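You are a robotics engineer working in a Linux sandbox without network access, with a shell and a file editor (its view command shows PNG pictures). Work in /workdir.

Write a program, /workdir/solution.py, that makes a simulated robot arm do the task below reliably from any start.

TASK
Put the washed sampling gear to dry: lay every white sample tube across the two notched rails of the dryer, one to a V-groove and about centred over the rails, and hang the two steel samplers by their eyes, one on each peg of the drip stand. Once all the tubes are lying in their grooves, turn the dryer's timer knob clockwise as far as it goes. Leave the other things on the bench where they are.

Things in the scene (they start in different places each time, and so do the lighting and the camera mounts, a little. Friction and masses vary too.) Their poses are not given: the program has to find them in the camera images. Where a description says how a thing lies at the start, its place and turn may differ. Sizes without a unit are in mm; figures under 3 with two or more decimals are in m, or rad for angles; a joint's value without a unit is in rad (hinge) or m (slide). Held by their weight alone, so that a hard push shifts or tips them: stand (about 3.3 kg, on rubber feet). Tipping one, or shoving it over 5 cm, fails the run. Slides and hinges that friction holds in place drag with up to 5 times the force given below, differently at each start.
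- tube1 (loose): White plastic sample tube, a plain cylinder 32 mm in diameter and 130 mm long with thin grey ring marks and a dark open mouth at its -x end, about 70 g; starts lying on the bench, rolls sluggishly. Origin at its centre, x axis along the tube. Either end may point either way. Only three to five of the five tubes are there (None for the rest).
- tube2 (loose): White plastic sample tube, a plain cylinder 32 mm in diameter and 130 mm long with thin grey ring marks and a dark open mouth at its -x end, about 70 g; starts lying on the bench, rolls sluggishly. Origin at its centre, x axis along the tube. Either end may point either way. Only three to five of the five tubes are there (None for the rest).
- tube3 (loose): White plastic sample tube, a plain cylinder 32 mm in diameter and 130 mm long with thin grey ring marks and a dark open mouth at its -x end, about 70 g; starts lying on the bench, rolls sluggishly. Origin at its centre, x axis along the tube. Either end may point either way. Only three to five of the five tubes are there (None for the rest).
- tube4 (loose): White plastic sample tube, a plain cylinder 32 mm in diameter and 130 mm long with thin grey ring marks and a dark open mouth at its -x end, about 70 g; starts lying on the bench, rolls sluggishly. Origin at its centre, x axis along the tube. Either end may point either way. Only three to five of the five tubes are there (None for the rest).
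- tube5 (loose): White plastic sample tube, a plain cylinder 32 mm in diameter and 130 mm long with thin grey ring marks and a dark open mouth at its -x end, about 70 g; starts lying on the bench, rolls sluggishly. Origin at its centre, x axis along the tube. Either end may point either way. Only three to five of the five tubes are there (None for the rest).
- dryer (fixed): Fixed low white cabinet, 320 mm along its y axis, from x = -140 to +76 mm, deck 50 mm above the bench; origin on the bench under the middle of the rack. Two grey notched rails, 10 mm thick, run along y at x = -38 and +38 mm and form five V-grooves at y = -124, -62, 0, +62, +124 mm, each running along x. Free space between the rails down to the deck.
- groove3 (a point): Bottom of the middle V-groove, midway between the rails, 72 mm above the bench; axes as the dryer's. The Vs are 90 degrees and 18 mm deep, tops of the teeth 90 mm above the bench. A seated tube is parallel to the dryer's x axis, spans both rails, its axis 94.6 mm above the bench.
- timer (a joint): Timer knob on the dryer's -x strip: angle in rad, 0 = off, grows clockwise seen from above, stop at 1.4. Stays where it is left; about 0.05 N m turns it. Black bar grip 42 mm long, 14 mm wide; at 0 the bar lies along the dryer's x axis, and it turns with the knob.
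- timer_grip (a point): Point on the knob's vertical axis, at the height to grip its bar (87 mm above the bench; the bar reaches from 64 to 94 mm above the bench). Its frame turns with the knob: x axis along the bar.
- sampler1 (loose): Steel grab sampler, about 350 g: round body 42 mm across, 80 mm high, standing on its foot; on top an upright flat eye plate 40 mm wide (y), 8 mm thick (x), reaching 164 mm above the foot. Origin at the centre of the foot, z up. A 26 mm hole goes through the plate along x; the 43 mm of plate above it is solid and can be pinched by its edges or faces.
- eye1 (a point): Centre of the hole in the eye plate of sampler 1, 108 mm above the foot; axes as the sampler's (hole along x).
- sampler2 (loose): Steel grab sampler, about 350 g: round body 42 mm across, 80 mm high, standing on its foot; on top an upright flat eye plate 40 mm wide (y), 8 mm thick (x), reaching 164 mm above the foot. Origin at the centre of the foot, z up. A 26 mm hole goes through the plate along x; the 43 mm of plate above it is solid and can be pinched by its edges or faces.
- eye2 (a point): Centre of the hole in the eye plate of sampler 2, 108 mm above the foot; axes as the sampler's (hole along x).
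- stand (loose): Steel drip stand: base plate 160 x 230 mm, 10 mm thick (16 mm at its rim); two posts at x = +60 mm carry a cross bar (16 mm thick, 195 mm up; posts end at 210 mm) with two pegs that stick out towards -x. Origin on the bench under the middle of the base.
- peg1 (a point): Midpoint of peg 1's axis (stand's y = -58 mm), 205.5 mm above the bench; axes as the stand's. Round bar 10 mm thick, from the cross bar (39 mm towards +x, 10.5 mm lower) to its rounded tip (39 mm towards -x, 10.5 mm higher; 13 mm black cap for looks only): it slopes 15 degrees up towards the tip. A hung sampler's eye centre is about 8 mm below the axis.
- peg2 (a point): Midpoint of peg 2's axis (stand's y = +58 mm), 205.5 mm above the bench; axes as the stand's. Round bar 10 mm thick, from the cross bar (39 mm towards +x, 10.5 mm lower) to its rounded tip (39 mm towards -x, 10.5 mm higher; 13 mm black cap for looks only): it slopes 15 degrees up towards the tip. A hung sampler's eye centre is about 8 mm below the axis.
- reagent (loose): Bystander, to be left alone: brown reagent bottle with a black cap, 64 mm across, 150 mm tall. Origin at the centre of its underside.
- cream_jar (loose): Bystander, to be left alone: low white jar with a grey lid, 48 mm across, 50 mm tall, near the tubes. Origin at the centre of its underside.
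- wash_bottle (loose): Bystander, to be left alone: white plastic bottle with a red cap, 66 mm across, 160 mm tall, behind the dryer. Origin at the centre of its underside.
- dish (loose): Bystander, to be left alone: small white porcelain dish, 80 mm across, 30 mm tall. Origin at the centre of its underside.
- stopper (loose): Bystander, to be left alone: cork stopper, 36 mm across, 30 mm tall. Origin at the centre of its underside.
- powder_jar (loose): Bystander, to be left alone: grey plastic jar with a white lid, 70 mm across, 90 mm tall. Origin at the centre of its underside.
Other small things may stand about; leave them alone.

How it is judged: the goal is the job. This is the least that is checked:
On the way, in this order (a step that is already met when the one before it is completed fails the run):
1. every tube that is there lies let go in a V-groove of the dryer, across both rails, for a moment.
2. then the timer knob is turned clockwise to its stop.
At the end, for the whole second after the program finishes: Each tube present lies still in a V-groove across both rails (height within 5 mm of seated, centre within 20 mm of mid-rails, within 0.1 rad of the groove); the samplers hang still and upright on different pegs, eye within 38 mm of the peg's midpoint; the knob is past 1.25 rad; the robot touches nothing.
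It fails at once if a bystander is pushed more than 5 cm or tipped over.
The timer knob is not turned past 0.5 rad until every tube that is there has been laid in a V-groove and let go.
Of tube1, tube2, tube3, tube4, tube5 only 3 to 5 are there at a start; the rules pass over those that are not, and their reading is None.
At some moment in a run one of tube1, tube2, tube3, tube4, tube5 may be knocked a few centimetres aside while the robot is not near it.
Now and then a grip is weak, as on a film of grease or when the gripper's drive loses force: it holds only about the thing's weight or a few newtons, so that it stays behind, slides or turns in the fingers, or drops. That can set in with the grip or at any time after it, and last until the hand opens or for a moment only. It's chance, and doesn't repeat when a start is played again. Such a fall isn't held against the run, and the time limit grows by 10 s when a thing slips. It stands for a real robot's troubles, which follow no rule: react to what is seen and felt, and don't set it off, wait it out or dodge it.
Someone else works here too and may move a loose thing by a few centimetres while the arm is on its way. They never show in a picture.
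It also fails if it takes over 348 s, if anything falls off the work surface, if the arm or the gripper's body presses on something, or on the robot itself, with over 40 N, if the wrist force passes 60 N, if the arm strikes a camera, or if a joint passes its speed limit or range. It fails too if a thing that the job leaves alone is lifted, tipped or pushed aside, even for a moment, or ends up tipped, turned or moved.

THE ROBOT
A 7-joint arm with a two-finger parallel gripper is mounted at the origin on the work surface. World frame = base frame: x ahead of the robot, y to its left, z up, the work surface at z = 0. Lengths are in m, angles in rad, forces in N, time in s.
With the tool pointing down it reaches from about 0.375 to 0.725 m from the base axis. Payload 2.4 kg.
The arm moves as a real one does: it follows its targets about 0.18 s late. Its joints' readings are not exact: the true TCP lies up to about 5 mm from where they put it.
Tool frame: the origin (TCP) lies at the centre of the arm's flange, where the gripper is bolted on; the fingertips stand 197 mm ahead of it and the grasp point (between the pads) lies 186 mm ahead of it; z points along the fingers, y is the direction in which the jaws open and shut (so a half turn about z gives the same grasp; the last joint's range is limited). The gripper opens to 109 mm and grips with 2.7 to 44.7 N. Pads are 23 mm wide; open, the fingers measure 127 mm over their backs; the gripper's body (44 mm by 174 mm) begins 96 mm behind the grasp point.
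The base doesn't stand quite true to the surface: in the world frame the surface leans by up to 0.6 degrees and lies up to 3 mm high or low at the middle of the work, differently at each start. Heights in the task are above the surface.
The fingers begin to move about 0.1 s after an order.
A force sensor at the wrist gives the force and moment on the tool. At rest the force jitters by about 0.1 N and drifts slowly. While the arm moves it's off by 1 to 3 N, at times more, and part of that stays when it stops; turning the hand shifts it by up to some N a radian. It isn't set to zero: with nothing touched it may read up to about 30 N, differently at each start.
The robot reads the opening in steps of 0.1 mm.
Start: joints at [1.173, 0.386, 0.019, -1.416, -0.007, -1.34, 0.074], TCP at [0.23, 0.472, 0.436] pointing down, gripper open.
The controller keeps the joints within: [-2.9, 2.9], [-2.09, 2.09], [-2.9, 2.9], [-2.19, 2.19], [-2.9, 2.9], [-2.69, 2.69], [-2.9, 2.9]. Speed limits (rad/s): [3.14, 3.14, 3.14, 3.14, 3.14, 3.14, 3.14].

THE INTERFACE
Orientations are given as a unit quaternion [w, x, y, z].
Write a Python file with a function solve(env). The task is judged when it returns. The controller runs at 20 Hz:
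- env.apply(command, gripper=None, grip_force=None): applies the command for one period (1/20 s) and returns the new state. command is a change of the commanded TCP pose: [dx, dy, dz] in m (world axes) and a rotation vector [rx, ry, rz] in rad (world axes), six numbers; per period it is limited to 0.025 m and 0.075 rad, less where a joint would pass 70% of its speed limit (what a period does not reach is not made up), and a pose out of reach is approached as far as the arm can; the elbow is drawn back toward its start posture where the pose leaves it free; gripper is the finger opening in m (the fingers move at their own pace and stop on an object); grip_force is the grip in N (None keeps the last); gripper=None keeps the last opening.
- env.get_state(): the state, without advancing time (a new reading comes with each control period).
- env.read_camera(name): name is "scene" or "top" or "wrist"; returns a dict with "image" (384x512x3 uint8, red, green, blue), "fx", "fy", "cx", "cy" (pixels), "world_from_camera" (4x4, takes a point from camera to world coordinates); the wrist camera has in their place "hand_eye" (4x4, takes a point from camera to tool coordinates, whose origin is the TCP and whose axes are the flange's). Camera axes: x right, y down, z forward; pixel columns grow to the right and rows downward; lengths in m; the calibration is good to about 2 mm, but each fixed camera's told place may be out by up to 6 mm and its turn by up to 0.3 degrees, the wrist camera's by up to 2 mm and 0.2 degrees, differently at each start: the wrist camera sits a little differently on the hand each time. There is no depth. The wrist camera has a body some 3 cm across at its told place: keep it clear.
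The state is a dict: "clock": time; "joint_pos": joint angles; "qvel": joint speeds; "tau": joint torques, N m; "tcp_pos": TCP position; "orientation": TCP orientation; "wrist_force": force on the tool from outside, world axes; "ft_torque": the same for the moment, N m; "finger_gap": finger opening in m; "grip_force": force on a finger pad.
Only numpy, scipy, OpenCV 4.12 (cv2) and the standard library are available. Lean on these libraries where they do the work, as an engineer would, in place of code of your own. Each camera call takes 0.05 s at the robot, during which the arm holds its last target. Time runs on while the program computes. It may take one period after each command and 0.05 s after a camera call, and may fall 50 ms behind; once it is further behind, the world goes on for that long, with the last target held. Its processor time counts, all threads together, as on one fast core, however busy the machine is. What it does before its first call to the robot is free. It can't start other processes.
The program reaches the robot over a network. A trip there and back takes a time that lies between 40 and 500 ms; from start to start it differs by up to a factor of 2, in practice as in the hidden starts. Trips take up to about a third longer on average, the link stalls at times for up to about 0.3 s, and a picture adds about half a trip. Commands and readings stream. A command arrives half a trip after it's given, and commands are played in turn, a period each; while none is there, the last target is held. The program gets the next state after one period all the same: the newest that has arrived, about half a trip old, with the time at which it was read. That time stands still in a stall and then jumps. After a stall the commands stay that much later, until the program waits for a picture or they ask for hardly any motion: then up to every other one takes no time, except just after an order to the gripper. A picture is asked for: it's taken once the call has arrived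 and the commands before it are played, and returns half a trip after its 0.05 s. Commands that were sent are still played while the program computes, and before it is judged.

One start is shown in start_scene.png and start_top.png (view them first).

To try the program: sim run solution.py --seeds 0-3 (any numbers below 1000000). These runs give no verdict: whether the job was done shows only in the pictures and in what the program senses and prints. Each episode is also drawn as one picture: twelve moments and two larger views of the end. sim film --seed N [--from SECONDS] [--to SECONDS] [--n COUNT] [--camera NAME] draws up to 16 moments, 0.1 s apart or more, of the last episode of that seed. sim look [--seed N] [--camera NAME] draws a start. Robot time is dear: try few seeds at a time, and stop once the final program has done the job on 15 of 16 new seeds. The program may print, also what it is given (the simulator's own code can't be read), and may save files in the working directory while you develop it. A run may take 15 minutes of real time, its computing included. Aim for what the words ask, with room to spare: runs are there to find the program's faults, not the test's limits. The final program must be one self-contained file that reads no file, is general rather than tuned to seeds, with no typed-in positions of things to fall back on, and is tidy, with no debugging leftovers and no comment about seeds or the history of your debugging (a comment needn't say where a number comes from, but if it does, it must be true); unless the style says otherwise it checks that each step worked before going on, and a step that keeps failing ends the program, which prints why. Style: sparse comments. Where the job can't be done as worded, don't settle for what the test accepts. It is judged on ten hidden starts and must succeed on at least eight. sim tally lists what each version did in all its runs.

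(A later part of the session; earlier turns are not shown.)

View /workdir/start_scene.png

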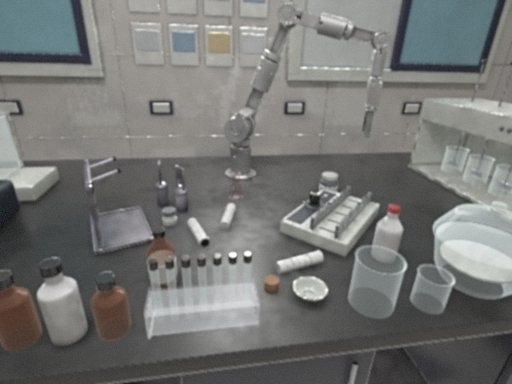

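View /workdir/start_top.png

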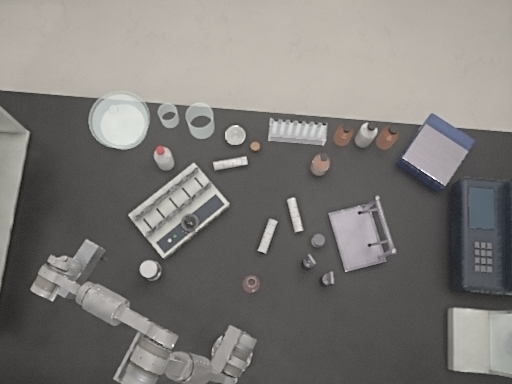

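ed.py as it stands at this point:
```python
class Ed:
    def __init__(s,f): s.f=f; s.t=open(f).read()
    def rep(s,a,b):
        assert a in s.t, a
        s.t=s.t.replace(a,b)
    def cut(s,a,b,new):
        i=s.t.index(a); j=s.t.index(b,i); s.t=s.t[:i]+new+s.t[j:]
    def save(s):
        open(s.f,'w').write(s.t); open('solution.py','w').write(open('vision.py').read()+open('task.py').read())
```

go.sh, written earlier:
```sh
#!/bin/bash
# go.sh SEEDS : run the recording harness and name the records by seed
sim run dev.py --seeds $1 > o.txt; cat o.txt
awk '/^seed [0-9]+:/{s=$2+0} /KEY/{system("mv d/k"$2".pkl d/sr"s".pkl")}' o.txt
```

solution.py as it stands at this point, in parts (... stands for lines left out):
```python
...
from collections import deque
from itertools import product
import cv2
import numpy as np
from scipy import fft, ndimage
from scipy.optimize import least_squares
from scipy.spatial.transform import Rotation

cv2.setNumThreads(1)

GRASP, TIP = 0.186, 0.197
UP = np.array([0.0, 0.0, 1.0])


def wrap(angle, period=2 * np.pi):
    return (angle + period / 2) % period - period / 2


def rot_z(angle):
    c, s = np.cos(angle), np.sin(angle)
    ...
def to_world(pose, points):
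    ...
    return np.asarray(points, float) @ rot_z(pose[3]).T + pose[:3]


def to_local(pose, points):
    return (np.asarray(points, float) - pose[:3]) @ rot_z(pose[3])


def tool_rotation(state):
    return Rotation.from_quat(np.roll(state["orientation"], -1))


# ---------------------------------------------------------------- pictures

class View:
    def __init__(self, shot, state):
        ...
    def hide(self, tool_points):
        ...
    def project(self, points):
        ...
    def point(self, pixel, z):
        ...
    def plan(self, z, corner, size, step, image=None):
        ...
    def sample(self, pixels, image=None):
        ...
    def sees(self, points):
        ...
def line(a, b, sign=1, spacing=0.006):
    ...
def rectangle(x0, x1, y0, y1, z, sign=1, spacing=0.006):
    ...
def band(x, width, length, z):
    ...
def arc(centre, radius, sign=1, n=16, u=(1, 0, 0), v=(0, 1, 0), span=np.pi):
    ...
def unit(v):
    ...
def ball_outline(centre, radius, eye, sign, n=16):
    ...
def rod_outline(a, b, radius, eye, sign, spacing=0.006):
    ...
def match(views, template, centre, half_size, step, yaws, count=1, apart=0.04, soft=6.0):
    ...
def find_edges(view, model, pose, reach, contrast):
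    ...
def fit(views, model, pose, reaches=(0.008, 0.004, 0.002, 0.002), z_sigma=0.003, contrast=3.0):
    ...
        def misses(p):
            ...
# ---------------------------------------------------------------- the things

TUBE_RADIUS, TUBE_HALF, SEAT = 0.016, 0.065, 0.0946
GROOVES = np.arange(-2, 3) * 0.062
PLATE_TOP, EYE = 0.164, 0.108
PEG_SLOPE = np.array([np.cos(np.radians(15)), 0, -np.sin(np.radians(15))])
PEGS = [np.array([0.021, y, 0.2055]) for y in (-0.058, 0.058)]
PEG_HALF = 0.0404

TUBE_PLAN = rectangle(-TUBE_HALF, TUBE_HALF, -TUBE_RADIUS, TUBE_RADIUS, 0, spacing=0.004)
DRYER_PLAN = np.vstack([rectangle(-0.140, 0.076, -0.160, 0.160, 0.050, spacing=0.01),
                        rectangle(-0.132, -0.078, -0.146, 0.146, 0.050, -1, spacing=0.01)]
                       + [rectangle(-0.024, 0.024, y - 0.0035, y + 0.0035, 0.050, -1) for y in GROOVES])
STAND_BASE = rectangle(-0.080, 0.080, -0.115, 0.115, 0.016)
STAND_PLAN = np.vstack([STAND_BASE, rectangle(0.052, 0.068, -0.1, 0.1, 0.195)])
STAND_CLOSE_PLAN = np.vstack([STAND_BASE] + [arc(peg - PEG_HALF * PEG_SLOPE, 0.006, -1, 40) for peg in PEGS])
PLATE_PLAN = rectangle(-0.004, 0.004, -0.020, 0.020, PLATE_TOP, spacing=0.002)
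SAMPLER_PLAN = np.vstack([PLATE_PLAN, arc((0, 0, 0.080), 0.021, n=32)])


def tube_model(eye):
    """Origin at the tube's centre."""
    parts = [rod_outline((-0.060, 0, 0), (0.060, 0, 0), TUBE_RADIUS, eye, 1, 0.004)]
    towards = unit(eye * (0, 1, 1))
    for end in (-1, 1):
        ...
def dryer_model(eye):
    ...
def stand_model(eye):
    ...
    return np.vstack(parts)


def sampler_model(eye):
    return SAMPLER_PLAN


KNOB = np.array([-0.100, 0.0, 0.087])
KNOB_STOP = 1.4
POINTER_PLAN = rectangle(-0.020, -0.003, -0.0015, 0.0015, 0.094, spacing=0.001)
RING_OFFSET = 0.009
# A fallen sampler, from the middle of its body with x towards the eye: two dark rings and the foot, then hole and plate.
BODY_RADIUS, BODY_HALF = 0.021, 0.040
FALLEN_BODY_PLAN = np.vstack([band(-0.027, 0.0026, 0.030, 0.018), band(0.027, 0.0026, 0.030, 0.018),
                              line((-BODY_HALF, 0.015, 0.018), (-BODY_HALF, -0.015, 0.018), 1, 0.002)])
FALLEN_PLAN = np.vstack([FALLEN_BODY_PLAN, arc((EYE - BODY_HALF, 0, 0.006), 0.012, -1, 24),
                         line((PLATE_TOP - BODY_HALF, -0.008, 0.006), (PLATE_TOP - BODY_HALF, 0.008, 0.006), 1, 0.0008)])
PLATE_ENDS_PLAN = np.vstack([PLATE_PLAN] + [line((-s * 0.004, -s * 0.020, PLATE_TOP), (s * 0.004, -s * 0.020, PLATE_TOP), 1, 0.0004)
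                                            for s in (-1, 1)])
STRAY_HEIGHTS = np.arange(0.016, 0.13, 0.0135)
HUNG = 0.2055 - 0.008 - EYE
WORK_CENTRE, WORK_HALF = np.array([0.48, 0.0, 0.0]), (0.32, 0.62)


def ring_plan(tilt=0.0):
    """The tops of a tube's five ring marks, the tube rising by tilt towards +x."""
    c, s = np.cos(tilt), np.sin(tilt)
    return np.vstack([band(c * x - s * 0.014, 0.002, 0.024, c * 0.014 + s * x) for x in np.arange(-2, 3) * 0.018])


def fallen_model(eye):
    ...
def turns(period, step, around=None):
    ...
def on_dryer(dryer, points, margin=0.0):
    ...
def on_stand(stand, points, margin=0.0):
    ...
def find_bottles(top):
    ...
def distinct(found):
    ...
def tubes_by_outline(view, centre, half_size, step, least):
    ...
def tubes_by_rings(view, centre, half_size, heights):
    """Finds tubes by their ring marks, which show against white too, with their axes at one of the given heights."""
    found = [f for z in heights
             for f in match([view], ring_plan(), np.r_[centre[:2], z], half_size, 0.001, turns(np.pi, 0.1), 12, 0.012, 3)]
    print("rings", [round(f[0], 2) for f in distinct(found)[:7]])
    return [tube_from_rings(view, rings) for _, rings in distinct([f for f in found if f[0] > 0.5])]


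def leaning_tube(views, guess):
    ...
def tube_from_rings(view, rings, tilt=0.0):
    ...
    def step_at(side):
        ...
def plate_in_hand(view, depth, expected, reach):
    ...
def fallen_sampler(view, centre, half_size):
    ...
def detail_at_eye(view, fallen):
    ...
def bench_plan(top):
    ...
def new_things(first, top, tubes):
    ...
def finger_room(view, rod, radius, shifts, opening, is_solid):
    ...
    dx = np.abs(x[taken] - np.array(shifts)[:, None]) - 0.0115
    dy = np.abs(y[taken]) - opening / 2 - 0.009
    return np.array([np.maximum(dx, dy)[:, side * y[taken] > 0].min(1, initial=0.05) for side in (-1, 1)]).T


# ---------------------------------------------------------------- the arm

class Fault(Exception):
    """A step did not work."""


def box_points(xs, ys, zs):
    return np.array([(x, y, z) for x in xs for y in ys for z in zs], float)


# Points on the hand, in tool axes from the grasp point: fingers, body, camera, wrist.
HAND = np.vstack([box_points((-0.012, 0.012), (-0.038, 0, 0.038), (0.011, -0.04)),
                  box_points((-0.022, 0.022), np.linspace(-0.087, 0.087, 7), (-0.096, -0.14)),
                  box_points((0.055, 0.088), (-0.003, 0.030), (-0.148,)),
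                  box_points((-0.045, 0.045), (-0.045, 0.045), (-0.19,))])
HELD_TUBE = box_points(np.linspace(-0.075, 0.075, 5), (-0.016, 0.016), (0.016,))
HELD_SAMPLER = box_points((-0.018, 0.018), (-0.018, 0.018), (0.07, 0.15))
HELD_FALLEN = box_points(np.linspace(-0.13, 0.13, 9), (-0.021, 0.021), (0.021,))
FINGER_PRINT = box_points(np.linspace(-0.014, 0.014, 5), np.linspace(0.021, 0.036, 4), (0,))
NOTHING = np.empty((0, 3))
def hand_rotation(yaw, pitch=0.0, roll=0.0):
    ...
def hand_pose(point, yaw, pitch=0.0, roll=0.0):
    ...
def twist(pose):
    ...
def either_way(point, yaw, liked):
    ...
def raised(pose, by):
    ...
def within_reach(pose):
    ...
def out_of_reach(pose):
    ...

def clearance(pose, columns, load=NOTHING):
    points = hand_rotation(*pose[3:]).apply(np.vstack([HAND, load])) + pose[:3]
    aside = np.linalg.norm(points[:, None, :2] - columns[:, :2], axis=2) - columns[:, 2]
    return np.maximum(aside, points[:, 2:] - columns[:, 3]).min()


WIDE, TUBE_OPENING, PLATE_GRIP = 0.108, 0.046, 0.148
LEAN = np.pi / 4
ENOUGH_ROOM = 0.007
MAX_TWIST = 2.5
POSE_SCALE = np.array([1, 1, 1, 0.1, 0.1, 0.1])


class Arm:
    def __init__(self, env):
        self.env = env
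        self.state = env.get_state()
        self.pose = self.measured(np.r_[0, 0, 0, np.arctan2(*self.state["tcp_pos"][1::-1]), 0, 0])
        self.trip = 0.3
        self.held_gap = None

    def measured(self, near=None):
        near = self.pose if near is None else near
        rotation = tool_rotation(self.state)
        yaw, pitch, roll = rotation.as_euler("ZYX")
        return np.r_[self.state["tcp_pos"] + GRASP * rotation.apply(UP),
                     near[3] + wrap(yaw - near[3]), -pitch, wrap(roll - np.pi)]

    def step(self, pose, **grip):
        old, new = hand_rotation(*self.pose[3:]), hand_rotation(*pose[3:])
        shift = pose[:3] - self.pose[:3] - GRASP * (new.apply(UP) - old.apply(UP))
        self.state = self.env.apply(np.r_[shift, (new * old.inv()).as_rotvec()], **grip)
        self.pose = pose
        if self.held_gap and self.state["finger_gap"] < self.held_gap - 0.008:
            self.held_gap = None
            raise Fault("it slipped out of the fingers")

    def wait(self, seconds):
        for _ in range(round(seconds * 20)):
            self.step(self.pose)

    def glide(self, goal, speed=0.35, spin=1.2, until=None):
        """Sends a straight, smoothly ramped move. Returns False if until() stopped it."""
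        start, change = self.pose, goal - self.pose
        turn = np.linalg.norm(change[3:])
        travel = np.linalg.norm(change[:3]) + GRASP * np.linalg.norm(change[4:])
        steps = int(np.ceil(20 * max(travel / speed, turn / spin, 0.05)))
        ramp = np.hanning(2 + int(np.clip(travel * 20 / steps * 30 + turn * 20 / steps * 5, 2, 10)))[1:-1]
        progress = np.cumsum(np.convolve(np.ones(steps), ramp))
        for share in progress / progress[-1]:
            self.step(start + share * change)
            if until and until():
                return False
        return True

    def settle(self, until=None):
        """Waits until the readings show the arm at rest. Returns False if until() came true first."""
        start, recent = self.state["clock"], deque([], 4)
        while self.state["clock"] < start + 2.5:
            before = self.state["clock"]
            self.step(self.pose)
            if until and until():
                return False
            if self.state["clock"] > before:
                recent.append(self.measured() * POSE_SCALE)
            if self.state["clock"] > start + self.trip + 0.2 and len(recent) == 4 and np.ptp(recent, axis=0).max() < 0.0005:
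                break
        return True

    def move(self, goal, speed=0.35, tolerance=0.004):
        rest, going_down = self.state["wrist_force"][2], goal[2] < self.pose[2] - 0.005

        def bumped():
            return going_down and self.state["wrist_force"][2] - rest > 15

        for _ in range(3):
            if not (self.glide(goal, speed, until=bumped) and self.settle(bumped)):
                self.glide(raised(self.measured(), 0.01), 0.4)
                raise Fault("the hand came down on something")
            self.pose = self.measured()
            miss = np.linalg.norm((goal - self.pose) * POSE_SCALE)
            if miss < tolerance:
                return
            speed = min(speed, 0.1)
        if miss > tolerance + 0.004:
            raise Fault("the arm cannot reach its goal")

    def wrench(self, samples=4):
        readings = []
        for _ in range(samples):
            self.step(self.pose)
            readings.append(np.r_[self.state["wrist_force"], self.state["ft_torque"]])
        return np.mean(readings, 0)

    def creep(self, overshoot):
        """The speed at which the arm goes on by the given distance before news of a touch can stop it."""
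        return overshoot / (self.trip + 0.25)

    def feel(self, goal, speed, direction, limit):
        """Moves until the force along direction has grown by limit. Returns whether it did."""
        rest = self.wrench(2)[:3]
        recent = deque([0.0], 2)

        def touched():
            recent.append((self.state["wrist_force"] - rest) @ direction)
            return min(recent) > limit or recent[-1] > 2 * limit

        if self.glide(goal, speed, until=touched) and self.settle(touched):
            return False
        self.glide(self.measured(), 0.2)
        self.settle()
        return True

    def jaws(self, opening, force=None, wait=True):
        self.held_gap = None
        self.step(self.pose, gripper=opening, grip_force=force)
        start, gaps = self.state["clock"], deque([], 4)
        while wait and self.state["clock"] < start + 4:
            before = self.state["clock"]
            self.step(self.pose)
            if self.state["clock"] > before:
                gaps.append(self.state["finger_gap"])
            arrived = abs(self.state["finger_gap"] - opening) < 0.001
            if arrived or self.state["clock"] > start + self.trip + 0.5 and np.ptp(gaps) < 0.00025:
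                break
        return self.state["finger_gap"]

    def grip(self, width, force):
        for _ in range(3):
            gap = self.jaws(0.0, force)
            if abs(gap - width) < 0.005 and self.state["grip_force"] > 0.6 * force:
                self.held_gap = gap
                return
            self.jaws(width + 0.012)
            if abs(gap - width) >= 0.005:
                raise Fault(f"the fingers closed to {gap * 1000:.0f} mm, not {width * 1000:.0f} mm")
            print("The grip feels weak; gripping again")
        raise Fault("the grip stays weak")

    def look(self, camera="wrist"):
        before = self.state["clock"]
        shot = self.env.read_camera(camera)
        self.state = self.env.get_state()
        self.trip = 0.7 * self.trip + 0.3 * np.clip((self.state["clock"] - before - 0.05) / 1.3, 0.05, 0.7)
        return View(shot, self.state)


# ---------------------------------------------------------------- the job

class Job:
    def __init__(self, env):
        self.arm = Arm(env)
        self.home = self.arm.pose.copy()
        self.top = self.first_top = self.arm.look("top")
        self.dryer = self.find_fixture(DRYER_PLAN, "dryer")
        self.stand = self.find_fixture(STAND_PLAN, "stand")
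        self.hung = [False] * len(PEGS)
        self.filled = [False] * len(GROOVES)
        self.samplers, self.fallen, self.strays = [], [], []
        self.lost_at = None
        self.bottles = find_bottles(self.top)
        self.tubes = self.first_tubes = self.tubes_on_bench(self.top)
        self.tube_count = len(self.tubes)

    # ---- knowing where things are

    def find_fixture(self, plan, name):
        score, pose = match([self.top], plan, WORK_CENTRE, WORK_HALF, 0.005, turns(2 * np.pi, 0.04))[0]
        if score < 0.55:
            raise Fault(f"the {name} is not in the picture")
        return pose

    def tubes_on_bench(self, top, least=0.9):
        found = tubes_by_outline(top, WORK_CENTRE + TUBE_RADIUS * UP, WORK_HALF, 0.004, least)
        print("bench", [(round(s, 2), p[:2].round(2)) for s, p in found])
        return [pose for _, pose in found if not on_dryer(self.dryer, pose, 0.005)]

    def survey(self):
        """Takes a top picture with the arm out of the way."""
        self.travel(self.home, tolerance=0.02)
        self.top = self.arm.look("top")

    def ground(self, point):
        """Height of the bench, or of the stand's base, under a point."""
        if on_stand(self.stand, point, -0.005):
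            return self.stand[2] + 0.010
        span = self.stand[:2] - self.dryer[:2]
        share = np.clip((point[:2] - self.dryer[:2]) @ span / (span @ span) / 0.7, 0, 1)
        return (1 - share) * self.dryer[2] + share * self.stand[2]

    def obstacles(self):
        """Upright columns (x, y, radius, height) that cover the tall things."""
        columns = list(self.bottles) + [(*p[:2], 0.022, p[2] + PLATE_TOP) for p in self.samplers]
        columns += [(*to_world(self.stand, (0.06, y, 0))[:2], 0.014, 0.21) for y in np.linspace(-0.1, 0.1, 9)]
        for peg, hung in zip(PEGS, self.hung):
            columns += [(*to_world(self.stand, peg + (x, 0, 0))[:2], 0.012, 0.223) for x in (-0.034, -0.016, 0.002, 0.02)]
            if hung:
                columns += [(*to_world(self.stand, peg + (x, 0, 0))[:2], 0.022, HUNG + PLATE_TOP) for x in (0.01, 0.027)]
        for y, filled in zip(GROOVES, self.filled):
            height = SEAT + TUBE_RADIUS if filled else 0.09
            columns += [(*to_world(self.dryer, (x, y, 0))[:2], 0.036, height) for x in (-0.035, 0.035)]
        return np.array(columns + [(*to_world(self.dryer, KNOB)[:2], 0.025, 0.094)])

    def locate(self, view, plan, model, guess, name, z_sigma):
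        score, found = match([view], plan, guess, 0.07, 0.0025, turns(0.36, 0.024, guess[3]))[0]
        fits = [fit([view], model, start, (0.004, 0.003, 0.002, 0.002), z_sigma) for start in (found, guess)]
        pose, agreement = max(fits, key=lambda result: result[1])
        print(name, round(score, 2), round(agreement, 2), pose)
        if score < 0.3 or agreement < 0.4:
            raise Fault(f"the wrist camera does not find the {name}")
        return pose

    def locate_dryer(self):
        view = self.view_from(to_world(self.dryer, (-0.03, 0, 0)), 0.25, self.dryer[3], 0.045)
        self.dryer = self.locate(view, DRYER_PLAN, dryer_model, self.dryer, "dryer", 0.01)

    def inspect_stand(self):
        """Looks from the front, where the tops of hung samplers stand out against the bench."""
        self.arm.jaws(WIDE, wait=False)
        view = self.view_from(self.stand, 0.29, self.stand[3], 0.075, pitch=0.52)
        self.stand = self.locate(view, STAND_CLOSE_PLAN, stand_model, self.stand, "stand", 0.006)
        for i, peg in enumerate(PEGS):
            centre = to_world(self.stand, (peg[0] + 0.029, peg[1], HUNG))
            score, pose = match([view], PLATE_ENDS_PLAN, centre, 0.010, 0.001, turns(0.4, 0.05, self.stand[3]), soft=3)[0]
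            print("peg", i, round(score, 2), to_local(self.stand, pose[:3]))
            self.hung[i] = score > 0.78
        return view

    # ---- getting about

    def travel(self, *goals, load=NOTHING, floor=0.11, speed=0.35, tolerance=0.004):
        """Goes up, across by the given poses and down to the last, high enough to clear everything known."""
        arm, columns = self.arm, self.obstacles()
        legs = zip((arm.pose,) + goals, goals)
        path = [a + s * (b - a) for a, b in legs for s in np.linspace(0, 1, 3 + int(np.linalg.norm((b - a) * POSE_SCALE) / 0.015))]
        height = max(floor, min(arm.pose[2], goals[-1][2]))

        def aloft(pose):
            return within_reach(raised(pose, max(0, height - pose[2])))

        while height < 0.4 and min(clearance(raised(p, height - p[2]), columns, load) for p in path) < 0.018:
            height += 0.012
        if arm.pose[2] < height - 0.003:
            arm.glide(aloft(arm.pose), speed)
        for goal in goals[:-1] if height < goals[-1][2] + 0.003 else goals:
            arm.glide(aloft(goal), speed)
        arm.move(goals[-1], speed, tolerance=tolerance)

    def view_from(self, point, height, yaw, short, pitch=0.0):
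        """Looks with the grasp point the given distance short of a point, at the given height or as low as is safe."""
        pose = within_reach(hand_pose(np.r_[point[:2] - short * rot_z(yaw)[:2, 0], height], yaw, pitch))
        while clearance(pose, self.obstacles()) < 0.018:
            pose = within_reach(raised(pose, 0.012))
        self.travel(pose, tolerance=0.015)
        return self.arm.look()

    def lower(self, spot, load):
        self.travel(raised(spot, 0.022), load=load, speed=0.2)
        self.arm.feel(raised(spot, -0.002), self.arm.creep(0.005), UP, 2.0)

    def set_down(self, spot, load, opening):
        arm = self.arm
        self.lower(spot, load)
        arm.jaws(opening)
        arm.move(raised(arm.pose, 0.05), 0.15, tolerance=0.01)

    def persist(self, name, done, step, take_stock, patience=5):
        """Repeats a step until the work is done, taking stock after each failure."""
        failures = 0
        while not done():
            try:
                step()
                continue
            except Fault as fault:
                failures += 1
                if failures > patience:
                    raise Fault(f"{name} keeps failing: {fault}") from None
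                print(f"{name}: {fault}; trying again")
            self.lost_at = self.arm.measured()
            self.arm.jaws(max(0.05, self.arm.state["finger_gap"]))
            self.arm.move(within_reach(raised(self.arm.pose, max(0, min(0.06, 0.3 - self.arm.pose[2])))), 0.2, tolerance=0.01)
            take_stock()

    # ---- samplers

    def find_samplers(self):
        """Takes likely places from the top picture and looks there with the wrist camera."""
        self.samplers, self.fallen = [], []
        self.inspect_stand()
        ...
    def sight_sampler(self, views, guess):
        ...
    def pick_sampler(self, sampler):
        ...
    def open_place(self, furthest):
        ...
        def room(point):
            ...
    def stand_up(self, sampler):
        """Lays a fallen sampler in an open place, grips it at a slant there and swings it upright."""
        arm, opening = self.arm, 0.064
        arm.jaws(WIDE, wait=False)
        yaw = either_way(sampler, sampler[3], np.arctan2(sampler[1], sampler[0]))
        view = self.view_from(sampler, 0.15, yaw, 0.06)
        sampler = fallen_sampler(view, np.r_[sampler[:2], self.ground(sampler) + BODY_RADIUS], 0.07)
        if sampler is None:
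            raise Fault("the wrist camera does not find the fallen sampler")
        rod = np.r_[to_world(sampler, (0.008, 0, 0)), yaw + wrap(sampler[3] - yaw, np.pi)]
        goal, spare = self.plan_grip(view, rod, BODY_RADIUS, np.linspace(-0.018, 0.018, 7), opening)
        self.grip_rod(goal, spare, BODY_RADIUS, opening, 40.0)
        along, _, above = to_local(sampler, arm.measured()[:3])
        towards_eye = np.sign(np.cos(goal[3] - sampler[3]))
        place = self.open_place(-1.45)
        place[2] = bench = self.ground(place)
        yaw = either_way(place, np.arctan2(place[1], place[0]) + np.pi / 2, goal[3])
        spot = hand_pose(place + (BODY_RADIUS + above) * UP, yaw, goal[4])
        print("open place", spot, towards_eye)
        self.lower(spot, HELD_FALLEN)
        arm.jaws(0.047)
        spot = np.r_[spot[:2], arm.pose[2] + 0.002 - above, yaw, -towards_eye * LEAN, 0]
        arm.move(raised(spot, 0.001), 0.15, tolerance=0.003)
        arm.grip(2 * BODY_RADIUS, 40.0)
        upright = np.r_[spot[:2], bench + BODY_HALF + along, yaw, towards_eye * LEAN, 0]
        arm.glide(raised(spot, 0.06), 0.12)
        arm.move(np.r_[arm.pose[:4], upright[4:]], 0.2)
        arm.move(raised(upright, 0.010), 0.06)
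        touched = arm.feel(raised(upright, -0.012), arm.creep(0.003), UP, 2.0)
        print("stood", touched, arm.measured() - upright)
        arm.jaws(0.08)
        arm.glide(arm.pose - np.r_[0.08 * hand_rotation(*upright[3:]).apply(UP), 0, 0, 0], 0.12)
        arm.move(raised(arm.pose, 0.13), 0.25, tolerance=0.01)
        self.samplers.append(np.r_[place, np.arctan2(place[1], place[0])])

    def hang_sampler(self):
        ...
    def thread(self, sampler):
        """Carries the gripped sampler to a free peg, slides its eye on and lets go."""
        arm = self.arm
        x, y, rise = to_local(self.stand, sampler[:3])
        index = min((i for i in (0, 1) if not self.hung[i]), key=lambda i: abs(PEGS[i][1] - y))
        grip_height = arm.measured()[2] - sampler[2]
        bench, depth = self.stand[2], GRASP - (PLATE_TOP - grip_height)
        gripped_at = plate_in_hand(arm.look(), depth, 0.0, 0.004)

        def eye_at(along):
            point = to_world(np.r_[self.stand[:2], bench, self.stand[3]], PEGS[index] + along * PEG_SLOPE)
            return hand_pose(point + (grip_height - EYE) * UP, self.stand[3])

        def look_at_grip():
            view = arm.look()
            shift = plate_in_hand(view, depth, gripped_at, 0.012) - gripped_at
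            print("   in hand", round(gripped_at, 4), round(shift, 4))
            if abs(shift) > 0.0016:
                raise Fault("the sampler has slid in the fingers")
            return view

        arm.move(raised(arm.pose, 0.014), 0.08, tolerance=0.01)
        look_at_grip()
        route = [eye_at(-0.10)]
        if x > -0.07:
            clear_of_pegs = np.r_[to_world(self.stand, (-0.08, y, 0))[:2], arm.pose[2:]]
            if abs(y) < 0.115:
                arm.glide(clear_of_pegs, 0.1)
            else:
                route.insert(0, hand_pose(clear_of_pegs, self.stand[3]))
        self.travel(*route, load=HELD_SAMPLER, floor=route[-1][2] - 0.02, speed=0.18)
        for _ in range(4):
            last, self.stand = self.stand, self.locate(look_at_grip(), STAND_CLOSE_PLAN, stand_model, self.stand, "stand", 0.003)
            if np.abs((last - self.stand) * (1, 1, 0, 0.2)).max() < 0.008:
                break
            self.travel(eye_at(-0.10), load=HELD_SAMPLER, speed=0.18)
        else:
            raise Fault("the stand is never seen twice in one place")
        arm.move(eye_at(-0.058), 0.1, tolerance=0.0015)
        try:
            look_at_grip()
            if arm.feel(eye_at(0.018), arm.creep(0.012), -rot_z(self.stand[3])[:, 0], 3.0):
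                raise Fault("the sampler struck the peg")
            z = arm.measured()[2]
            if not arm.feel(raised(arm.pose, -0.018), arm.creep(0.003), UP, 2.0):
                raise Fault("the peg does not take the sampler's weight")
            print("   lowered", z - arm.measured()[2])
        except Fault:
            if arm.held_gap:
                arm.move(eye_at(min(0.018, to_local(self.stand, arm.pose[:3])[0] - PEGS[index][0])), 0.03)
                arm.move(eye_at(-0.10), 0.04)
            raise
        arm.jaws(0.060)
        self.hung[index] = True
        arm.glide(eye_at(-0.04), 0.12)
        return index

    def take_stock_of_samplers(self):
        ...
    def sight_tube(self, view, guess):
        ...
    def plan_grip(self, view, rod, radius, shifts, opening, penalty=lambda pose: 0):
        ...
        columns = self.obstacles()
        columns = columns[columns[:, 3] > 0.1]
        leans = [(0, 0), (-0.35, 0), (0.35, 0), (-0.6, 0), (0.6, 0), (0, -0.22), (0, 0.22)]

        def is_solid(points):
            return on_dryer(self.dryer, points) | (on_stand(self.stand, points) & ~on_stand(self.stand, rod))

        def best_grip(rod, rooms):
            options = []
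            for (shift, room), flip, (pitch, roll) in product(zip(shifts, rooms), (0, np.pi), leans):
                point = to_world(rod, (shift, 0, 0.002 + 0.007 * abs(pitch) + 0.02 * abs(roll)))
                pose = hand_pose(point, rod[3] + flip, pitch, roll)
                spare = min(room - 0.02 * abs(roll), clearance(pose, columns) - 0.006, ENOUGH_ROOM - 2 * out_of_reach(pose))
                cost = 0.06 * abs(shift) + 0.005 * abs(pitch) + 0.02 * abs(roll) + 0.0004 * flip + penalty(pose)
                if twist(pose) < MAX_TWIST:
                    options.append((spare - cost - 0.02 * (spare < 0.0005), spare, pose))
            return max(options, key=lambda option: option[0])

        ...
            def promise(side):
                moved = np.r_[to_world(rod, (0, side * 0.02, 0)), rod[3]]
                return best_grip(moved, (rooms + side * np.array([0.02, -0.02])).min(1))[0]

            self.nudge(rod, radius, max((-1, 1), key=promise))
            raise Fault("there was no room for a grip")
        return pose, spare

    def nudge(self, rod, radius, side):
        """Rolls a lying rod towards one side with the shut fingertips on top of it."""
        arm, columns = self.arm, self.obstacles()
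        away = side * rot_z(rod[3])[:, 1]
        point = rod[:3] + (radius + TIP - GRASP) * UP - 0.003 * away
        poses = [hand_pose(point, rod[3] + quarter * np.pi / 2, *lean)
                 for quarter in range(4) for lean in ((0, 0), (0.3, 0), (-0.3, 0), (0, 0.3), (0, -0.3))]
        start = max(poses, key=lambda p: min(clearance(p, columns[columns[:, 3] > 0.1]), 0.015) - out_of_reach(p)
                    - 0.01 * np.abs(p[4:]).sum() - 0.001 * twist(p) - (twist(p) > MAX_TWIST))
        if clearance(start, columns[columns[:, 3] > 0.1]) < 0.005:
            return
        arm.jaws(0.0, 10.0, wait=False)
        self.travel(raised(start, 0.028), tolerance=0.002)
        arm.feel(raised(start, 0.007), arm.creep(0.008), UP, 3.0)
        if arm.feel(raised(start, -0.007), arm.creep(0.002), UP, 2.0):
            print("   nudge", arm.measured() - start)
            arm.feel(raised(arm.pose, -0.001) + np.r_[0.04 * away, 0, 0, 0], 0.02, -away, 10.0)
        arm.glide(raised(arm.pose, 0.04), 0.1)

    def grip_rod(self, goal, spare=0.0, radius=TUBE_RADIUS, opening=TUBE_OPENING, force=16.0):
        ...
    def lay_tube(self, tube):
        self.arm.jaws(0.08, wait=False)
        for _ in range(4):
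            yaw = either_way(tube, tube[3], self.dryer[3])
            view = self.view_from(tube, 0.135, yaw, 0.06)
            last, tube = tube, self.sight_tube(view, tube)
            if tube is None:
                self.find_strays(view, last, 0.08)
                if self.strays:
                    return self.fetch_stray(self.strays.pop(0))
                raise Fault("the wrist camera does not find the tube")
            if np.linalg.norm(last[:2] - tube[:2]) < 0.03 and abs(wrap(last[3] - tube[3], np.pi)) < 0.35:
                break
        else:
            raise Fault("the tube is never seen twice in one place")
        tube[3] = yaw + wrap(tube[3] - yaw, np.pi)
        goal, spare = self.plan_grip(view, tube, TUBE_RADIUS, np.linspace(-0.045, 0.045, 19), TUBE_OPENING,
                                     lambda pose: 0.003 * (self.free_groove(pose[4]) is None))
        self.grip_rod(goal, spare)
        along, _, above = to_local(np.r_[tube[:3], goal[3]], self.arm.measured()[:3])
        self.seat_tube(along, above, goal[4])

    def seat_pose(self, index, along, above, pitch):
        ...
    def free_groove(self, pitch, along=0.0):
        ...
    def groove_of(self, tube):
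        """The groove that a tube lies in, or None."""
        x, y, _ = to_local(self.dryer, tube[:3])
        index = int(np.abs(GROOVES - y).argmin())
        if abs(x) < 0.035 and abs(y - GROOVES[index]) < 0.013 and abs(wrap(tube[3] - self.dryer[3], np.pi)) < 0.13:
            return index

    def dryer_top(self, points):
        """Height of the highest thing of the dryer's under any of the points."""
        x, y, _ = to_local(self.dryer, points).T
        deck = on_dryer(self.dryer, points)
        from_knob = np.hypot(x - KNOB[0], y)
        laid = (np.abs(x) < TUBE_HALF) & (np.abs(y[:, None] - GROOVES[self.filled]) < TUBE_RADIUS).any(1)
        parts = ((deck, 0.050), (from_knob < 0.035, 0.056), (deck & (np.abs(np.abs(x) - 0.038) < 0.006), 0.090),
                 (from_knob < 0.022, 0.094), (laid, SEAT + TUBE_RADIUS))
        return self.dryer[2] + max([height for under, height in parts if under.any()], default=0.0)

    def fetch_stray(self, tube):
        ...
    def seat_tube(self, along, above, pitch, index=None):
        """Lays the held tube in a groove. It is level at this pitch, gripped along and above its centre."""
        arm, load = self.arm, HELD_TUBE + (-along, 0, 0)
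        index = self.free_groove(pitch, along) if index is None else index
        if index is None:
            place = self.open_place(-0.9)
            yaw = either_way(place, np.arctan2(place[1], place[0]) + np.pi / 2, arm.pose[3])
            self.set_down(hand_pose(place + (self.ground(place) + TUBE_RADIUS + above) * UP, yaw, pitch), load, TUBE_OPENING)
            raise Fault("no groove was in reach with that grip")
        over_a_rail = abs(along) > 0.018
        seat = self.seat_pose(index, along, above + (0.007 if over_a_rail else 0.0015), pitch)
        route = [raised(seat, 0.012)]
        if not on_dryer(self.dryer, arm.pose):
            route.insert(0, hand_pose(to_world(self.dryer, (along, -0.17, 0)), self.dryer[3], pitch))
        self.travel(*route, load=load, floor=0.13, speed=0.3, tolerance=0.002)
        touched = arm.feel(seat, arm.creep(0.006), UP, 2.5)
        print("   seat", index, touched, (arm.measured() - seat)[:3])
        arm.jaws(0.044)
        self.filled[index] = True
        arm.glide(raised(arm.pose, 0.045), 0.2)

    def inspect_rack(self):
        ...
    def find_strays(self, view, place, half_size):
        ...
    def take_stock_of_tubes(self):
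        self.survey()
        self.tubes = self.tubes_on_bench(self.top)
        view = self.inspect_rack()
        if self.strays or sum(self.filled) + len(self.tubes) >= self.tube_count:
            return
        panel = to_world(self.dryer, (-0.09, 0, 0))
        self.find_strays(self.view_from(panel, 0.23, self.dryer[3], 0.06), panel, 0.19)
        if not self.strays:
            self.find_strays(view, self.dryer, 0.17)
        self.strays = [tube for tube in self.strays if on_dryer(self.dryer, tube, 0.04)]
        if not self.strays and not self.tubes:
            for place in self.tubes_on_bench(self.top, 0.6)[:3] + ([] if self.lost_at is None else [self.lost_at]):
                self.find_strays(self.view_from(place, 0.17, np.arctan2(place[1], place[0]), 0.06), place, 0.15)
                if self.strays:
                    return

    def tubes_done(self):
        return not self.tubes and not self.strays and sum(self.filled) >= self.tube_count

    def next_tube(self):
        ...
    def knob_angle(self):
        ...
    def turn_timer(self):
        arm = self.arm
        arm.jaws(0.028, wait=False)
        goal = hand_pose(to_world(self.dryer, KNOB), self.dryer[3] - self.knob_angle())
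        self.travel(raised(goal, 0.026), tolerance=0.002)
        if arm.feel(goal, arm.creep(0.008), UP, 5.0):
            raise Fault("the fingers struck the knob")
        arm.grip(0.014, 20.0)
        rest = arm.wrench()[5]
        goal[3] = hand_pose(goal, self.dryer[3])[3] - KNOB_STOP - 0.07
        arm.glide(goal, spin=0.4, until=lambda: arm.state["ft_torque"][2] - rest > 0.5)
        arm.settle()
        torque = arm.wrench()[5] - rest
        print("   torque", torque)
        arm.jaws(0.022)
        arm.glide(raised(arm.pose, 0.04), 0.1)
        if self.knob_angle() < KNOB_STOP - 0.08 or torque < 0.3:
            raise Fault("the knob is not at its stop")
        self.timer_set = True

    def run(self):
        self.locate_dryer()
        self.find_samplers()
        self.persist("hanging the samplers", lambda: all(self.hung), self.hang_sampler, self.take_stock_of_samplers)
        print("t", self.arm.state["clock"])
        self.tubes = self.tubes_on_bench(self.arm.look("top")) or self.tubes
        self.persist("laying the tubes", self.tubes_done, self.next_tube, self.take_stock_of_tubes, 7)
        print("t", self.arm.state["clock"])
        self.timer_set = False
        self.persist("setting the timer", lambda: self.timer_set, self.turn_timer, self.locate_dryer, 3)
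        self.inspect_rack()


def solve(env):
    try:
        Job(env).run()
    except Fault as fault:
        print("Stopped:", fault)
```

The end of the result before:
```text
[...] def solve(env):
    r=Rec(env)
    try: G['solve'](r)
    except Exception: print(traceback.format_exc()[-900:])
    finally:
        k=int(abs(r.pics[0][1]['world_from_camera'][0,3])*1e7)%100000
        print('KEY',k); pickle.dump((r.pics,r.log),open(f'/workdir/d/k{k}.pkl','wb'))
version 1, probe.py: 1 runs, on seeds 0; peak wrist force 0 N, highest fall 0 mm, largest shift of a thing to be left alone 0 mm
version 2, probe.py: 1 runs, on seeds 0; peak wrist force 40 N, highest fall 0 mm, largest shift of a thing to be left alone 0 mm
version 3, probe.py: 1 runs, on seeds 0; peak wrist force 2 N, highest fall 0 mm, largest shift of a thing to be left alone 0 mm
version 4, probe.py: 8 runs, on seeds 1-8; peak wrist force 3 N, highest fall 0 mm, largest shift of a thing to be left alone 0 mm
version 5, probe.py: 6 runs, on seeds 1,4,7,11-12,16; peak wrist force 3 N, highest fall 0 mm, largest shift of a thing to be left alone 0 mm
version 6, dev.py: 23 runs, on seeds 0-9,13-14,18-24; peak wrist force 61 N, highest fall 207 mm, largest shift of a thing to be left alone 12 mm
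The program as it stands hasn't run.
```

```bash
cd /workdir && cp solution.py d/before_tidy.py && cat > ed.py <<'E'
class Ed:
    def __init__(s,f='solution.py'): s.f=f; s.t=open(f).read()
    def rep(s,a,b):
        assert s.t.count(a)==1, (s.t.count(a),a)
        s.t=s.t.replace(a,b)
    def cut(s,a,b,new):
        i=s.t.index(a); j=s.t.index(b,i); old=s.t[i:j]; s.t=s.t[:i]+new+s.t[j:]; return old
    def save(s): open(s.f,'w').write(s.t)
E
mv vision.py task.py d/
cat > /tmp/e1.py <<'E'
import re,sys
sys.path.insert(0,'/workdir')
from ed import Ed
e=Ed()
# debug prints
keep=('The grip feels weak','trying again','Stopped:')
e.t=''.join(l for l in e.t.splitlines(True) if not (l.strip().startswith('print(') and not any(k in l for k in keep)))
e.rep("        touched = arm.feel(raised(upright","        arm.feel(raised(upright")
e.rep("        touched = arm.feel(seat,","        arm.feel(seat,")
e.rep("            z = arm.measured()[2]\n","")
e.cut("    def wait(self","    def glide","")
e.rep("x, y, rise = to_local","x, y, _ = to_local")
e.rep("            self.hung[i] = score > 0.78\n        return view\n","            self.hung[i] = score > 0.78\n")
e.rep("score, pose = match([view], PLATE_ENDS_PLAN, centre, 0.010, 0.001, turns(0.4, 0.05, self.stand[3]), soft=3)[0]",
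      "score, _ = match([view], PLATE_ENDS_PLAN, centre, 0.010, 0.001, turns(0.4, 0.05, self.stand[3]), soft=3)[0]")
# order
e.cut("class Fault(","# Points on the hand","")
e.rep("def wrap(angle",'class Fault(Exception):\n    """A step did not work."""\n\n\ndef wrap(angle')
e.rep("def tool_rotation(",'def box_points(xs, ys, zs):\n    return np.array(list(product(xs, ys, zs)), float)\n\n\ndef tool_rotation(')
e.cut("KNOB = np.array(","def ring_plan","")
e.rep("PEG_HALF = 0.0404\n","""PEG_HALF = 0.0404
HUNG = 0.2055 - 0.008 - EYE
BODY_RADIUS, BODY_HALF = 0.021, 0.040
KNOB, KNOB_STOP = np.array([-0.100, 0.0, 0.087]), 1.4
RING_OFFSET = 0.009
STRAY_HEIGHTS = np.arange(0.016, 0.13, 0.0135)
WORK_CENTRE, WORK_HALF = np.array([0.48, 0.0, 0.0]), (0.32, 0.62)
""")
e.rep("arc((0, 0, 0.080), 0.021, n=32)])\n","""arc((0, 0, 2 * BODY_HALF), BODY_RADIUS, n=32)])
PLATE_ENDS_PLAN = np.vstack([PLATE_PLAN] + [line((-s * 0.004, -s * 0.020, PLATE_TOP),
                                                 (s * 0.004, -s * 0.020, PLATE_TOP), 1, 0.0004) for s in (-1, 1)])
POINTER_PLAN = rectangle(-0.020, -0.003, -0.0015, 0.0015, 0.094, spacing=0.001)
# A fallen sampler, from the middle of its body with x towards the eye: dark rings and foot, then hole and plate.
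FALLEN_BODY_PLAN = np.vstack([band(-0.027, 0.0026, 0.030, 0.018), band(0.027, 0.0026, 0.030, 0.018),
                              line((-BODY_HALF, 0.015, 0.018), (-BODY_HALF, -0.015, 0.018), 1, 0.002)])
FALLEN_PLAN = np.vstack([FALLEN_BODY_PLAN, arc((EYE - BODY_HALF, 0, 0.006), 0.012, -1, 24),
                         line((PLATE_TOP - BODY_HALF, -0.008, 0.006),
                              (PLATE_TOP - BODY_HALF, 0.008, 0.006), 1, 0.0008)])
""")
e.cut("WIDE, TUBE_OPENING, PLATE_GRIP =","class Arm:","")
e.rep("# Points on the hand, in tool","""WIDE, TUBE_OPENING, PLATE_GRIP = 0.108, 0.046, 0.148
LEAN = np.pi / 4
ENOUGH_ROOM = 0.007
MAX_TWIST = 2.5
POSE_SCALE = np.array([1, 1, 1, 0.1, 0.1, 0.1])

# Points on the hand, in tool""")
# knob
e.cut("        rest = arm.wrench()[5]\n","        self.timer_set = True","""        goal[3] = hand_pose(goal, self.dryer[3])[3] - KNOB_STOP - 0.07
        arm.glide(goal, spin=0.4)
        arm.settle()
        loaded = arm.wrench()[5]
        arm.jaws(0.024)
        torque = loaded - arm.wrench()[5]
        arm.glide(raised(arm.pose, 0.04), 0.1)
        if self.knob_angle() < KNOB_STOP - 0.08 or torque < 0.25:
            raise Fault("the knob is not at its stop")
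""")
e.rep("        self.lost_at = None\n","        self.lost_at, self.misses = None, []\n        self.timer_set = False\n")
e.rep("        self.tube_count = len(self.tubes)\n","")
e.cut("    def persist(","    # ---- samplers",'''    def back_off(self):
        arm = self.arm
        arm.jaws(max(TUBE_OPENING, arm.state["finger_gap"]))
        arm.settle()
        arm.pose = arm.measured()
        arm.glide(within_reach(raised(arm.pose, np.clip(0.3 - arm.pose[2], 0, 0.06))), 0.2)

    def persist(self, name, done, step, take_stock, patience=5):
        """Repeats a step until the work is done, taking stock after each failure."""
        failures, upset = 0, False
        for _ in range(25):
            try:
                if upset:
                    self.back_off()
                    take_stock()
                    upset = False
                if done():
                    return
                step()
            except Fault as fault:
                failures += 1
                if failures > patience:
                    raise Fault(f"{name} keeps failing: {fault}") from None
                print(f"{name}: {fault}; trying again")
                if not upset:
                    self.lost_at, upset = self.arm.measured(), True
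        raise Fault(f"{name} does not come to an end")

''')
e.rep("self.travel(raised(spot, 0.022), load","self.travel(raised(spot, 0.03), load")
# tubes ruled out
e.rep("        return [pose for _, pose in found if not on_dryer(self.dryer, pose, 0.005)]\n",
'''        return [pose for _, pose in found if not on_dryer(self.dryer, pose, 0.005) and not self.ruled_out(pose)]

    def ruled_out(self, tube):
        """Whether the wrist camera has twice found nothing where the top picture shows this tube."""
        return sum(np.linalg.norm(tube[:2] - miss[:2]) < 0.012 for miss in self.misses) >= 2

    def tube_count(self):
        return min(len(GROOVES), sum(not self.ruled_out(tube) for tube in self.first_tubes))
''')
e.t=e.t.replace(">= self.tube_count:",">= self.tube_count():").replace(">= self.tube_count\n",">= self.tube_count()\n")
e.rep('''                raise Fault("the wrist camera does not find the tube")''','''                self.misses.append(last)
                raise Fault("the wrist camera does not find the tube")''')
# grip bias
e.cut("        def best_grip(rod, rooms):","    def nudge(",'''        def best_grip(aside, rooms):
            options = []
            for (shift, room), flip, (pitch, roll) in product(zip(shifts, rooms.min(1)), (0, np.pi), leans):
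                point = to_world(rod, (shift, aside, 0.002 + 0.007 * abs(pitch) + 0.02 * abs(roll)))
                pose = hand_pose(point, rod[3] + flip, pitch, roll)
                spare = min(room - 0.02 * abs(roll), clearance(pose, columns) - 0.006,
                            ENOUGH_ROOM - 2 * out_of_reach(pose))
                cost = 0.06 * abs(shift) + 0.005 * abs(pitch) + 0.02 * abs(roll) + 0.0004 * flip + penalty(pose)
                if twist(pose) < MAX_TWIST:
                    options.append((spare - cost - 0.02 * (spare < 0.0005), spare, pose))
            return max(options, key=lambda option: option[0])

        rooms = finger_room(view, rod, radius, shifts, opening, is_solid)
        # The closing fingers should draw the rod away from a thing it lies against, not press it into it.
        aside = (rooms.min(0) < -0.008) @ np.array([0.002, -0.002])
        _, spare, pose = best_grip(aside, rooms + np.minimum(0, (aside, -aside)))
        if spare < 0.0005:
            roll_by = max((-0.02, 0.02), key=lambda y: best_grip(y, rooms + (y, -y))[0])
            self.nudge(rod, radius, np.sign(roll_by))
            raise Fault("there was no room for a grip")
        return pose, spare

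''')
e.cut("    def run(self):","def solve(",'''    def lay_tubes(self):
        self.persist("laying the tubes", self.tubes_done, self.next_tube, self.take_stock_of_tubes, 7)

    def run(self):
        self.locate_dryer()
        self.find_samplers()
        self.persist("hanging the samplers", lambda: all(self.hung), self.hang_sampler, self.take_stock_of_samplers)
        self.tubes = self.tubes_on_bench(self.arm.look("top")) or self.tubes
        self.lay_tubes()
        self.persist("setting the timer", lambda: self.timer_set, self.turn_timer, self.locate_dryer, 3)
        self.inspect_rack()
        self.lay_tubes()
        print(f"Done: {sum(self.filled)} tubes in their grooves, both samplers hung, timer at its stop")


''')
e.save()
E
python3 /tmp/e1.py && awk 'length>120{print FNR": "$0}' solution.py; python3 -m pyflakes solution.py 2>&1 | head; grep -n "print(" solution.py
```

```text
116:     return np.vstack([line((x + side * width / 2, side * length / 2, z), (x + side * width / 2, -side * length / 2, z), 1, 0.002)
349:              for f in match([view], ring_plan(), np.r_[centre[:2], z], half_size, 0.001, turns(np.pi, 0.1), 12, 0.012, 3)]
355:     results = [(*match(views, ring_plan(tilt), np.r_[guess[:2], guess[2] + z], 0.025, 0.001, turns(0.12, 0.06, guess[3]), soft=3)[0], tilt)
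370:         patch = view.sample(view.project(to_world(rings, np.dstack([x, y, np.sqrt(TUBE_RADIUS ** 2 - y ** 2)]) @ slant)))
392:     ways = [match([view], FALLEN_PLAN, pose, 0.006, 0.001, turns(0.08, 0.02, pose[3] + half), soft=4)[0] for half in (0, np.pi)]
557:             if self.state["clock"] > start + self.trip + 0.2 and len(recent) == 4 and np.ptp(recent, axis=0).max() < 0.0005:
693:             columns += [(*to_world(self.stand, peg + (x, 0, 0))[:2], 0.012, 0.223) for x in (-0.034, -0.016, 0.002, 0.02)]
695:                 columns += [(*to_world(self.stand, peg + (x, 0, 0))[:2], 0.022, HUNG + PLATE_TOP) for x in (0.01, 0.027)]
729:         path = [a + s * (b - a) for a, b in legs for s in np.linspace(0, 1, 3 + int(np.linalg.norm((b - a) * POSE_SCALE) / 0.015))]
851:             hand = min(clearance(hand_pose(point, yaw + half, lean), columns) for half in (0, np.pi) for lean in (-LEAN, 0, LEAN))
854:         return max((r * rot_z(bearing)[:, 0] for bearing in np.arange(0.1, furthest, -0.1) for r in (0.42, 0.5)), key=room)
940:             last, self.stand = self.stand, self.locate(look_at_grip(), STAND_CLOSE_PLAN, stand_model, self.stand, "stand", 0.003)
1121:             self.set_down(hand_pose(place + (self.ground(place) + TUBE_RADIUS + above) * UP, yaw, pitch), load, TUBE_OPENING)
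628:            print("The grip feels weak; gripping again")
784:                print(f"{name}: {fault}; trying again")
1224:        print(f"Done: {sum(self.filled)} tubes in their grooves, both samplers hung, timer at its stop")
1231:        print("Stopped:", fault)
```

```bash
cd /workdir && cat > /tmp/e2.py <<'E'
import sys
sys.path.insert(0,'/workdir')
from ed import Ed
e=Ed()
e.rep("return min(len(GROOVES), sum(not self.ruled_out(tube) for tube in self.first_tubes))","return np.clip(sum(not self.ruled_out(tube) for tube in self.first_tubes), 3, 5)")
e.rep("""    return np.vstack([line((x + side * width / 2, side * length / 2, z), (x + side * width / 2, -side * length / 2, z), 1, 0.002)
                      for side in (-1, 1)])""","""    return np.vstack([line((x + s * width / 2, s * length / 2, z), (x + s * width / 2, -s * length / 2, z), 1, 0.002)
                      for s in (-1, 1)])""")
e.rep("""    found = [f for z in heights
             for f in match([view], ring_plan(), np.r_[centre[:2], z], half_size, 0.001, turns(np.pi, 0.1), 12, 0.012, 3)]
""","""    found, yaws = [], turns(np.pi, 0.1)
    for z in heights:
        found += match([view], ring_plan(), np.r_[centre[:2], z], half_size, 0.001, yaws, 12, 0.012, soft=3)
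""")
e.rep("""    results = [(*match(views, ring_plan(tilt), np.r_[guess[:2], guess[2] + z], 0.025, 0.001, turns(0.12, 0.06, guess[3]), soft=3)[0], tilt)
""","""    yaws = turns(0.12, 0.06, guess[3])
    results = [(*match(views, ring_plan(tilt), guess[:3] + z * UP, 0.025, 0.001, yaws, soft=3)[0], tilt)
""")
e.rep("""        patch = view.sample(view.project(to_world(rings, np.dstack([x, y, np.sqrt(TUBE_RADIUS ** 2 - y ** 2)]) @ slant)))
""","""        skin = np.dstack([x, y, np.sqrt(TUBE_RADIUS ** 2 - y ** 2)]) @ slant
        patch = view.sample(view.project(to_world(rings, skin)))
""")
e.rep("soft=4)[0] for half in (0, np.pi)]","soft=4)[0]\n            for half in (0, np.pi)]")
e.rep("""            if self.state["clock"] > start + self.trip + 0.2 and len(recent) == 4 and np.ptp(recent, axis=0).max() < 0.0005:
""","""            still = len(recent) == 4 and np.ptp(recent, axis=0).max() < 0.0005
            if still and self.state["clock"] > start + self.trip + 0.2:
""")
e.cut("        columns = list(self.bottles)","        for y, filled in zip(GROOVES",'''        def column(frame, point, radius, height):
            return (*to_world(frame, point)[:2], radius, height)

        columns = self.bottles + [(*p[:2], 0.022, p[2] + PLATE_TOP) for p in self.samplers]
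        columns += [column(self.stand, (0.06, y, 0), 0.014, 0.21) for y in np.linspace(-0.1, 0.1, 9)]
        for peg, hung in zip(PEGS, self.hung):
            columns += [column(self.stand, peg + (x, 0, 0), 0.012, 0.223) for x in (-0.034, -0.016, 0.002, 0.02)]
            if hung:
                columns += [column(self.stand, peg + (x, 0, 0), 0.022, HUNG + PLATE_TOP) for x in (0.01, 0.027)]
''')
e.rep("[(*to_world(self.dryer, (x, y, 0))[:2], 0.036, height) for","[column(self.dryer, (x, y, 0), 0.036, height) for")
e.rep("[(*to_world(self.dryer, KNOB)[:2], 0.025, 0.094)]","[column(self.dryer, KNOB, 0.025, 0.094)]")
e.rep("        path = [a + s * (b - a) for a, b in legs for s in np.linspace","        path = [a + s * (b - a) for a, b in legs\n                for s in np.linspace")
e.rep("""            hand = min(clearance(hand_pose(point, yaw + half, lean), columns) for half in""","""            hand = min(clearance(hand_pose(point, yaw + half, lean), columns)
                       for half in""")
e.rep("""        return max((r * rot_z(bearing)[:, 0] for bearing in np.arange(0.1, furthest, -0.1) for r in (0.42, 0.5)), key=room)
""","""        spots = [r * rot_z(bearing)[:, 0] for bearing in np.arange(0.1, furthest, -0.1) for r in (0.42, 0.5)]
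        return max(spots, key=room)
""")
e.rep("""            last, self.stand = self.stand, self.locate(look_at_grip(), STAND_CLOSE_PLAN, stand_model, self.stand, "stand", 0.003)
""","""            last = self.stand
            self.stand = self.locate(look_at_grip(), STAND_CLOSE_PLAN, stand_model, last, "stand", 0.003)
""")
e.rep("""            self.set_down(hand_pose(place + (self.ground(place) + TUBE_RADIUS + above) * UP, yaw, pitch), load, TUBE_OPENING)
""","""            place[2] = self.ground(place) + TUBE_RADIUS + above
            self.set_down(hand_pose(place, yaw, pitch), load, TUBE_OPENING)
""")
e.save()
E
python3 /tmp/e2.py && awk 'length>120{print FNR": "$0}' solution.py; python3 -c "
import ast,re
s=open('solution.py').read();t=ast.parse(s)
for n in ast.walk(t):
    if isinstance(n,(ast.FunctionDef,ast.ClassDef)) and len(re.findall(r'\b'+n.name+r'\b',s))<2: print('unused',n.name)
for n in set(re.findall(r'\b[A-Z_]{3,}\b',s)):
    if len(re.findall(r'\b'+n+r'\b',s))<2: print(n)
"; ./go.sh 25-26
```

```text
INTER_NEAREST
BORDER_REPLICATE
INTER_LINEAR
seed 25: ran (158.77 s, 2.52 s of it while the program computed)
  peaks (forces smoothed over 0.04 s; joint_speed as a share of its limit): {'wrist_N': 20.0, 'joint_speed': 0.58}
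  printed:
    The grip feels weak; gripping again
    Done: 4 tubes in their grooves, both samplers hung, timer at its stop
    KEY 79082
seed 26: ran (147.5 s, 2.54 s of it while the program computed)
  peaks (forces smoothed over 0.04 s; joint_speed as a share of its limit): {'wrist_N': 10.14, 'joint_speed': 0.49}; upsets: ['tube1 knocked at 56.4 s']
  printed:
    Done: 4 tubes in their grooves, both samplers hung, timer at its stop
    KEY 32540
seed 25 drawn, picture: /workdir/pics/film_42_25.png
seed 26 drawn, picture: /workdir/pics/film_42_26.png
2 run
```

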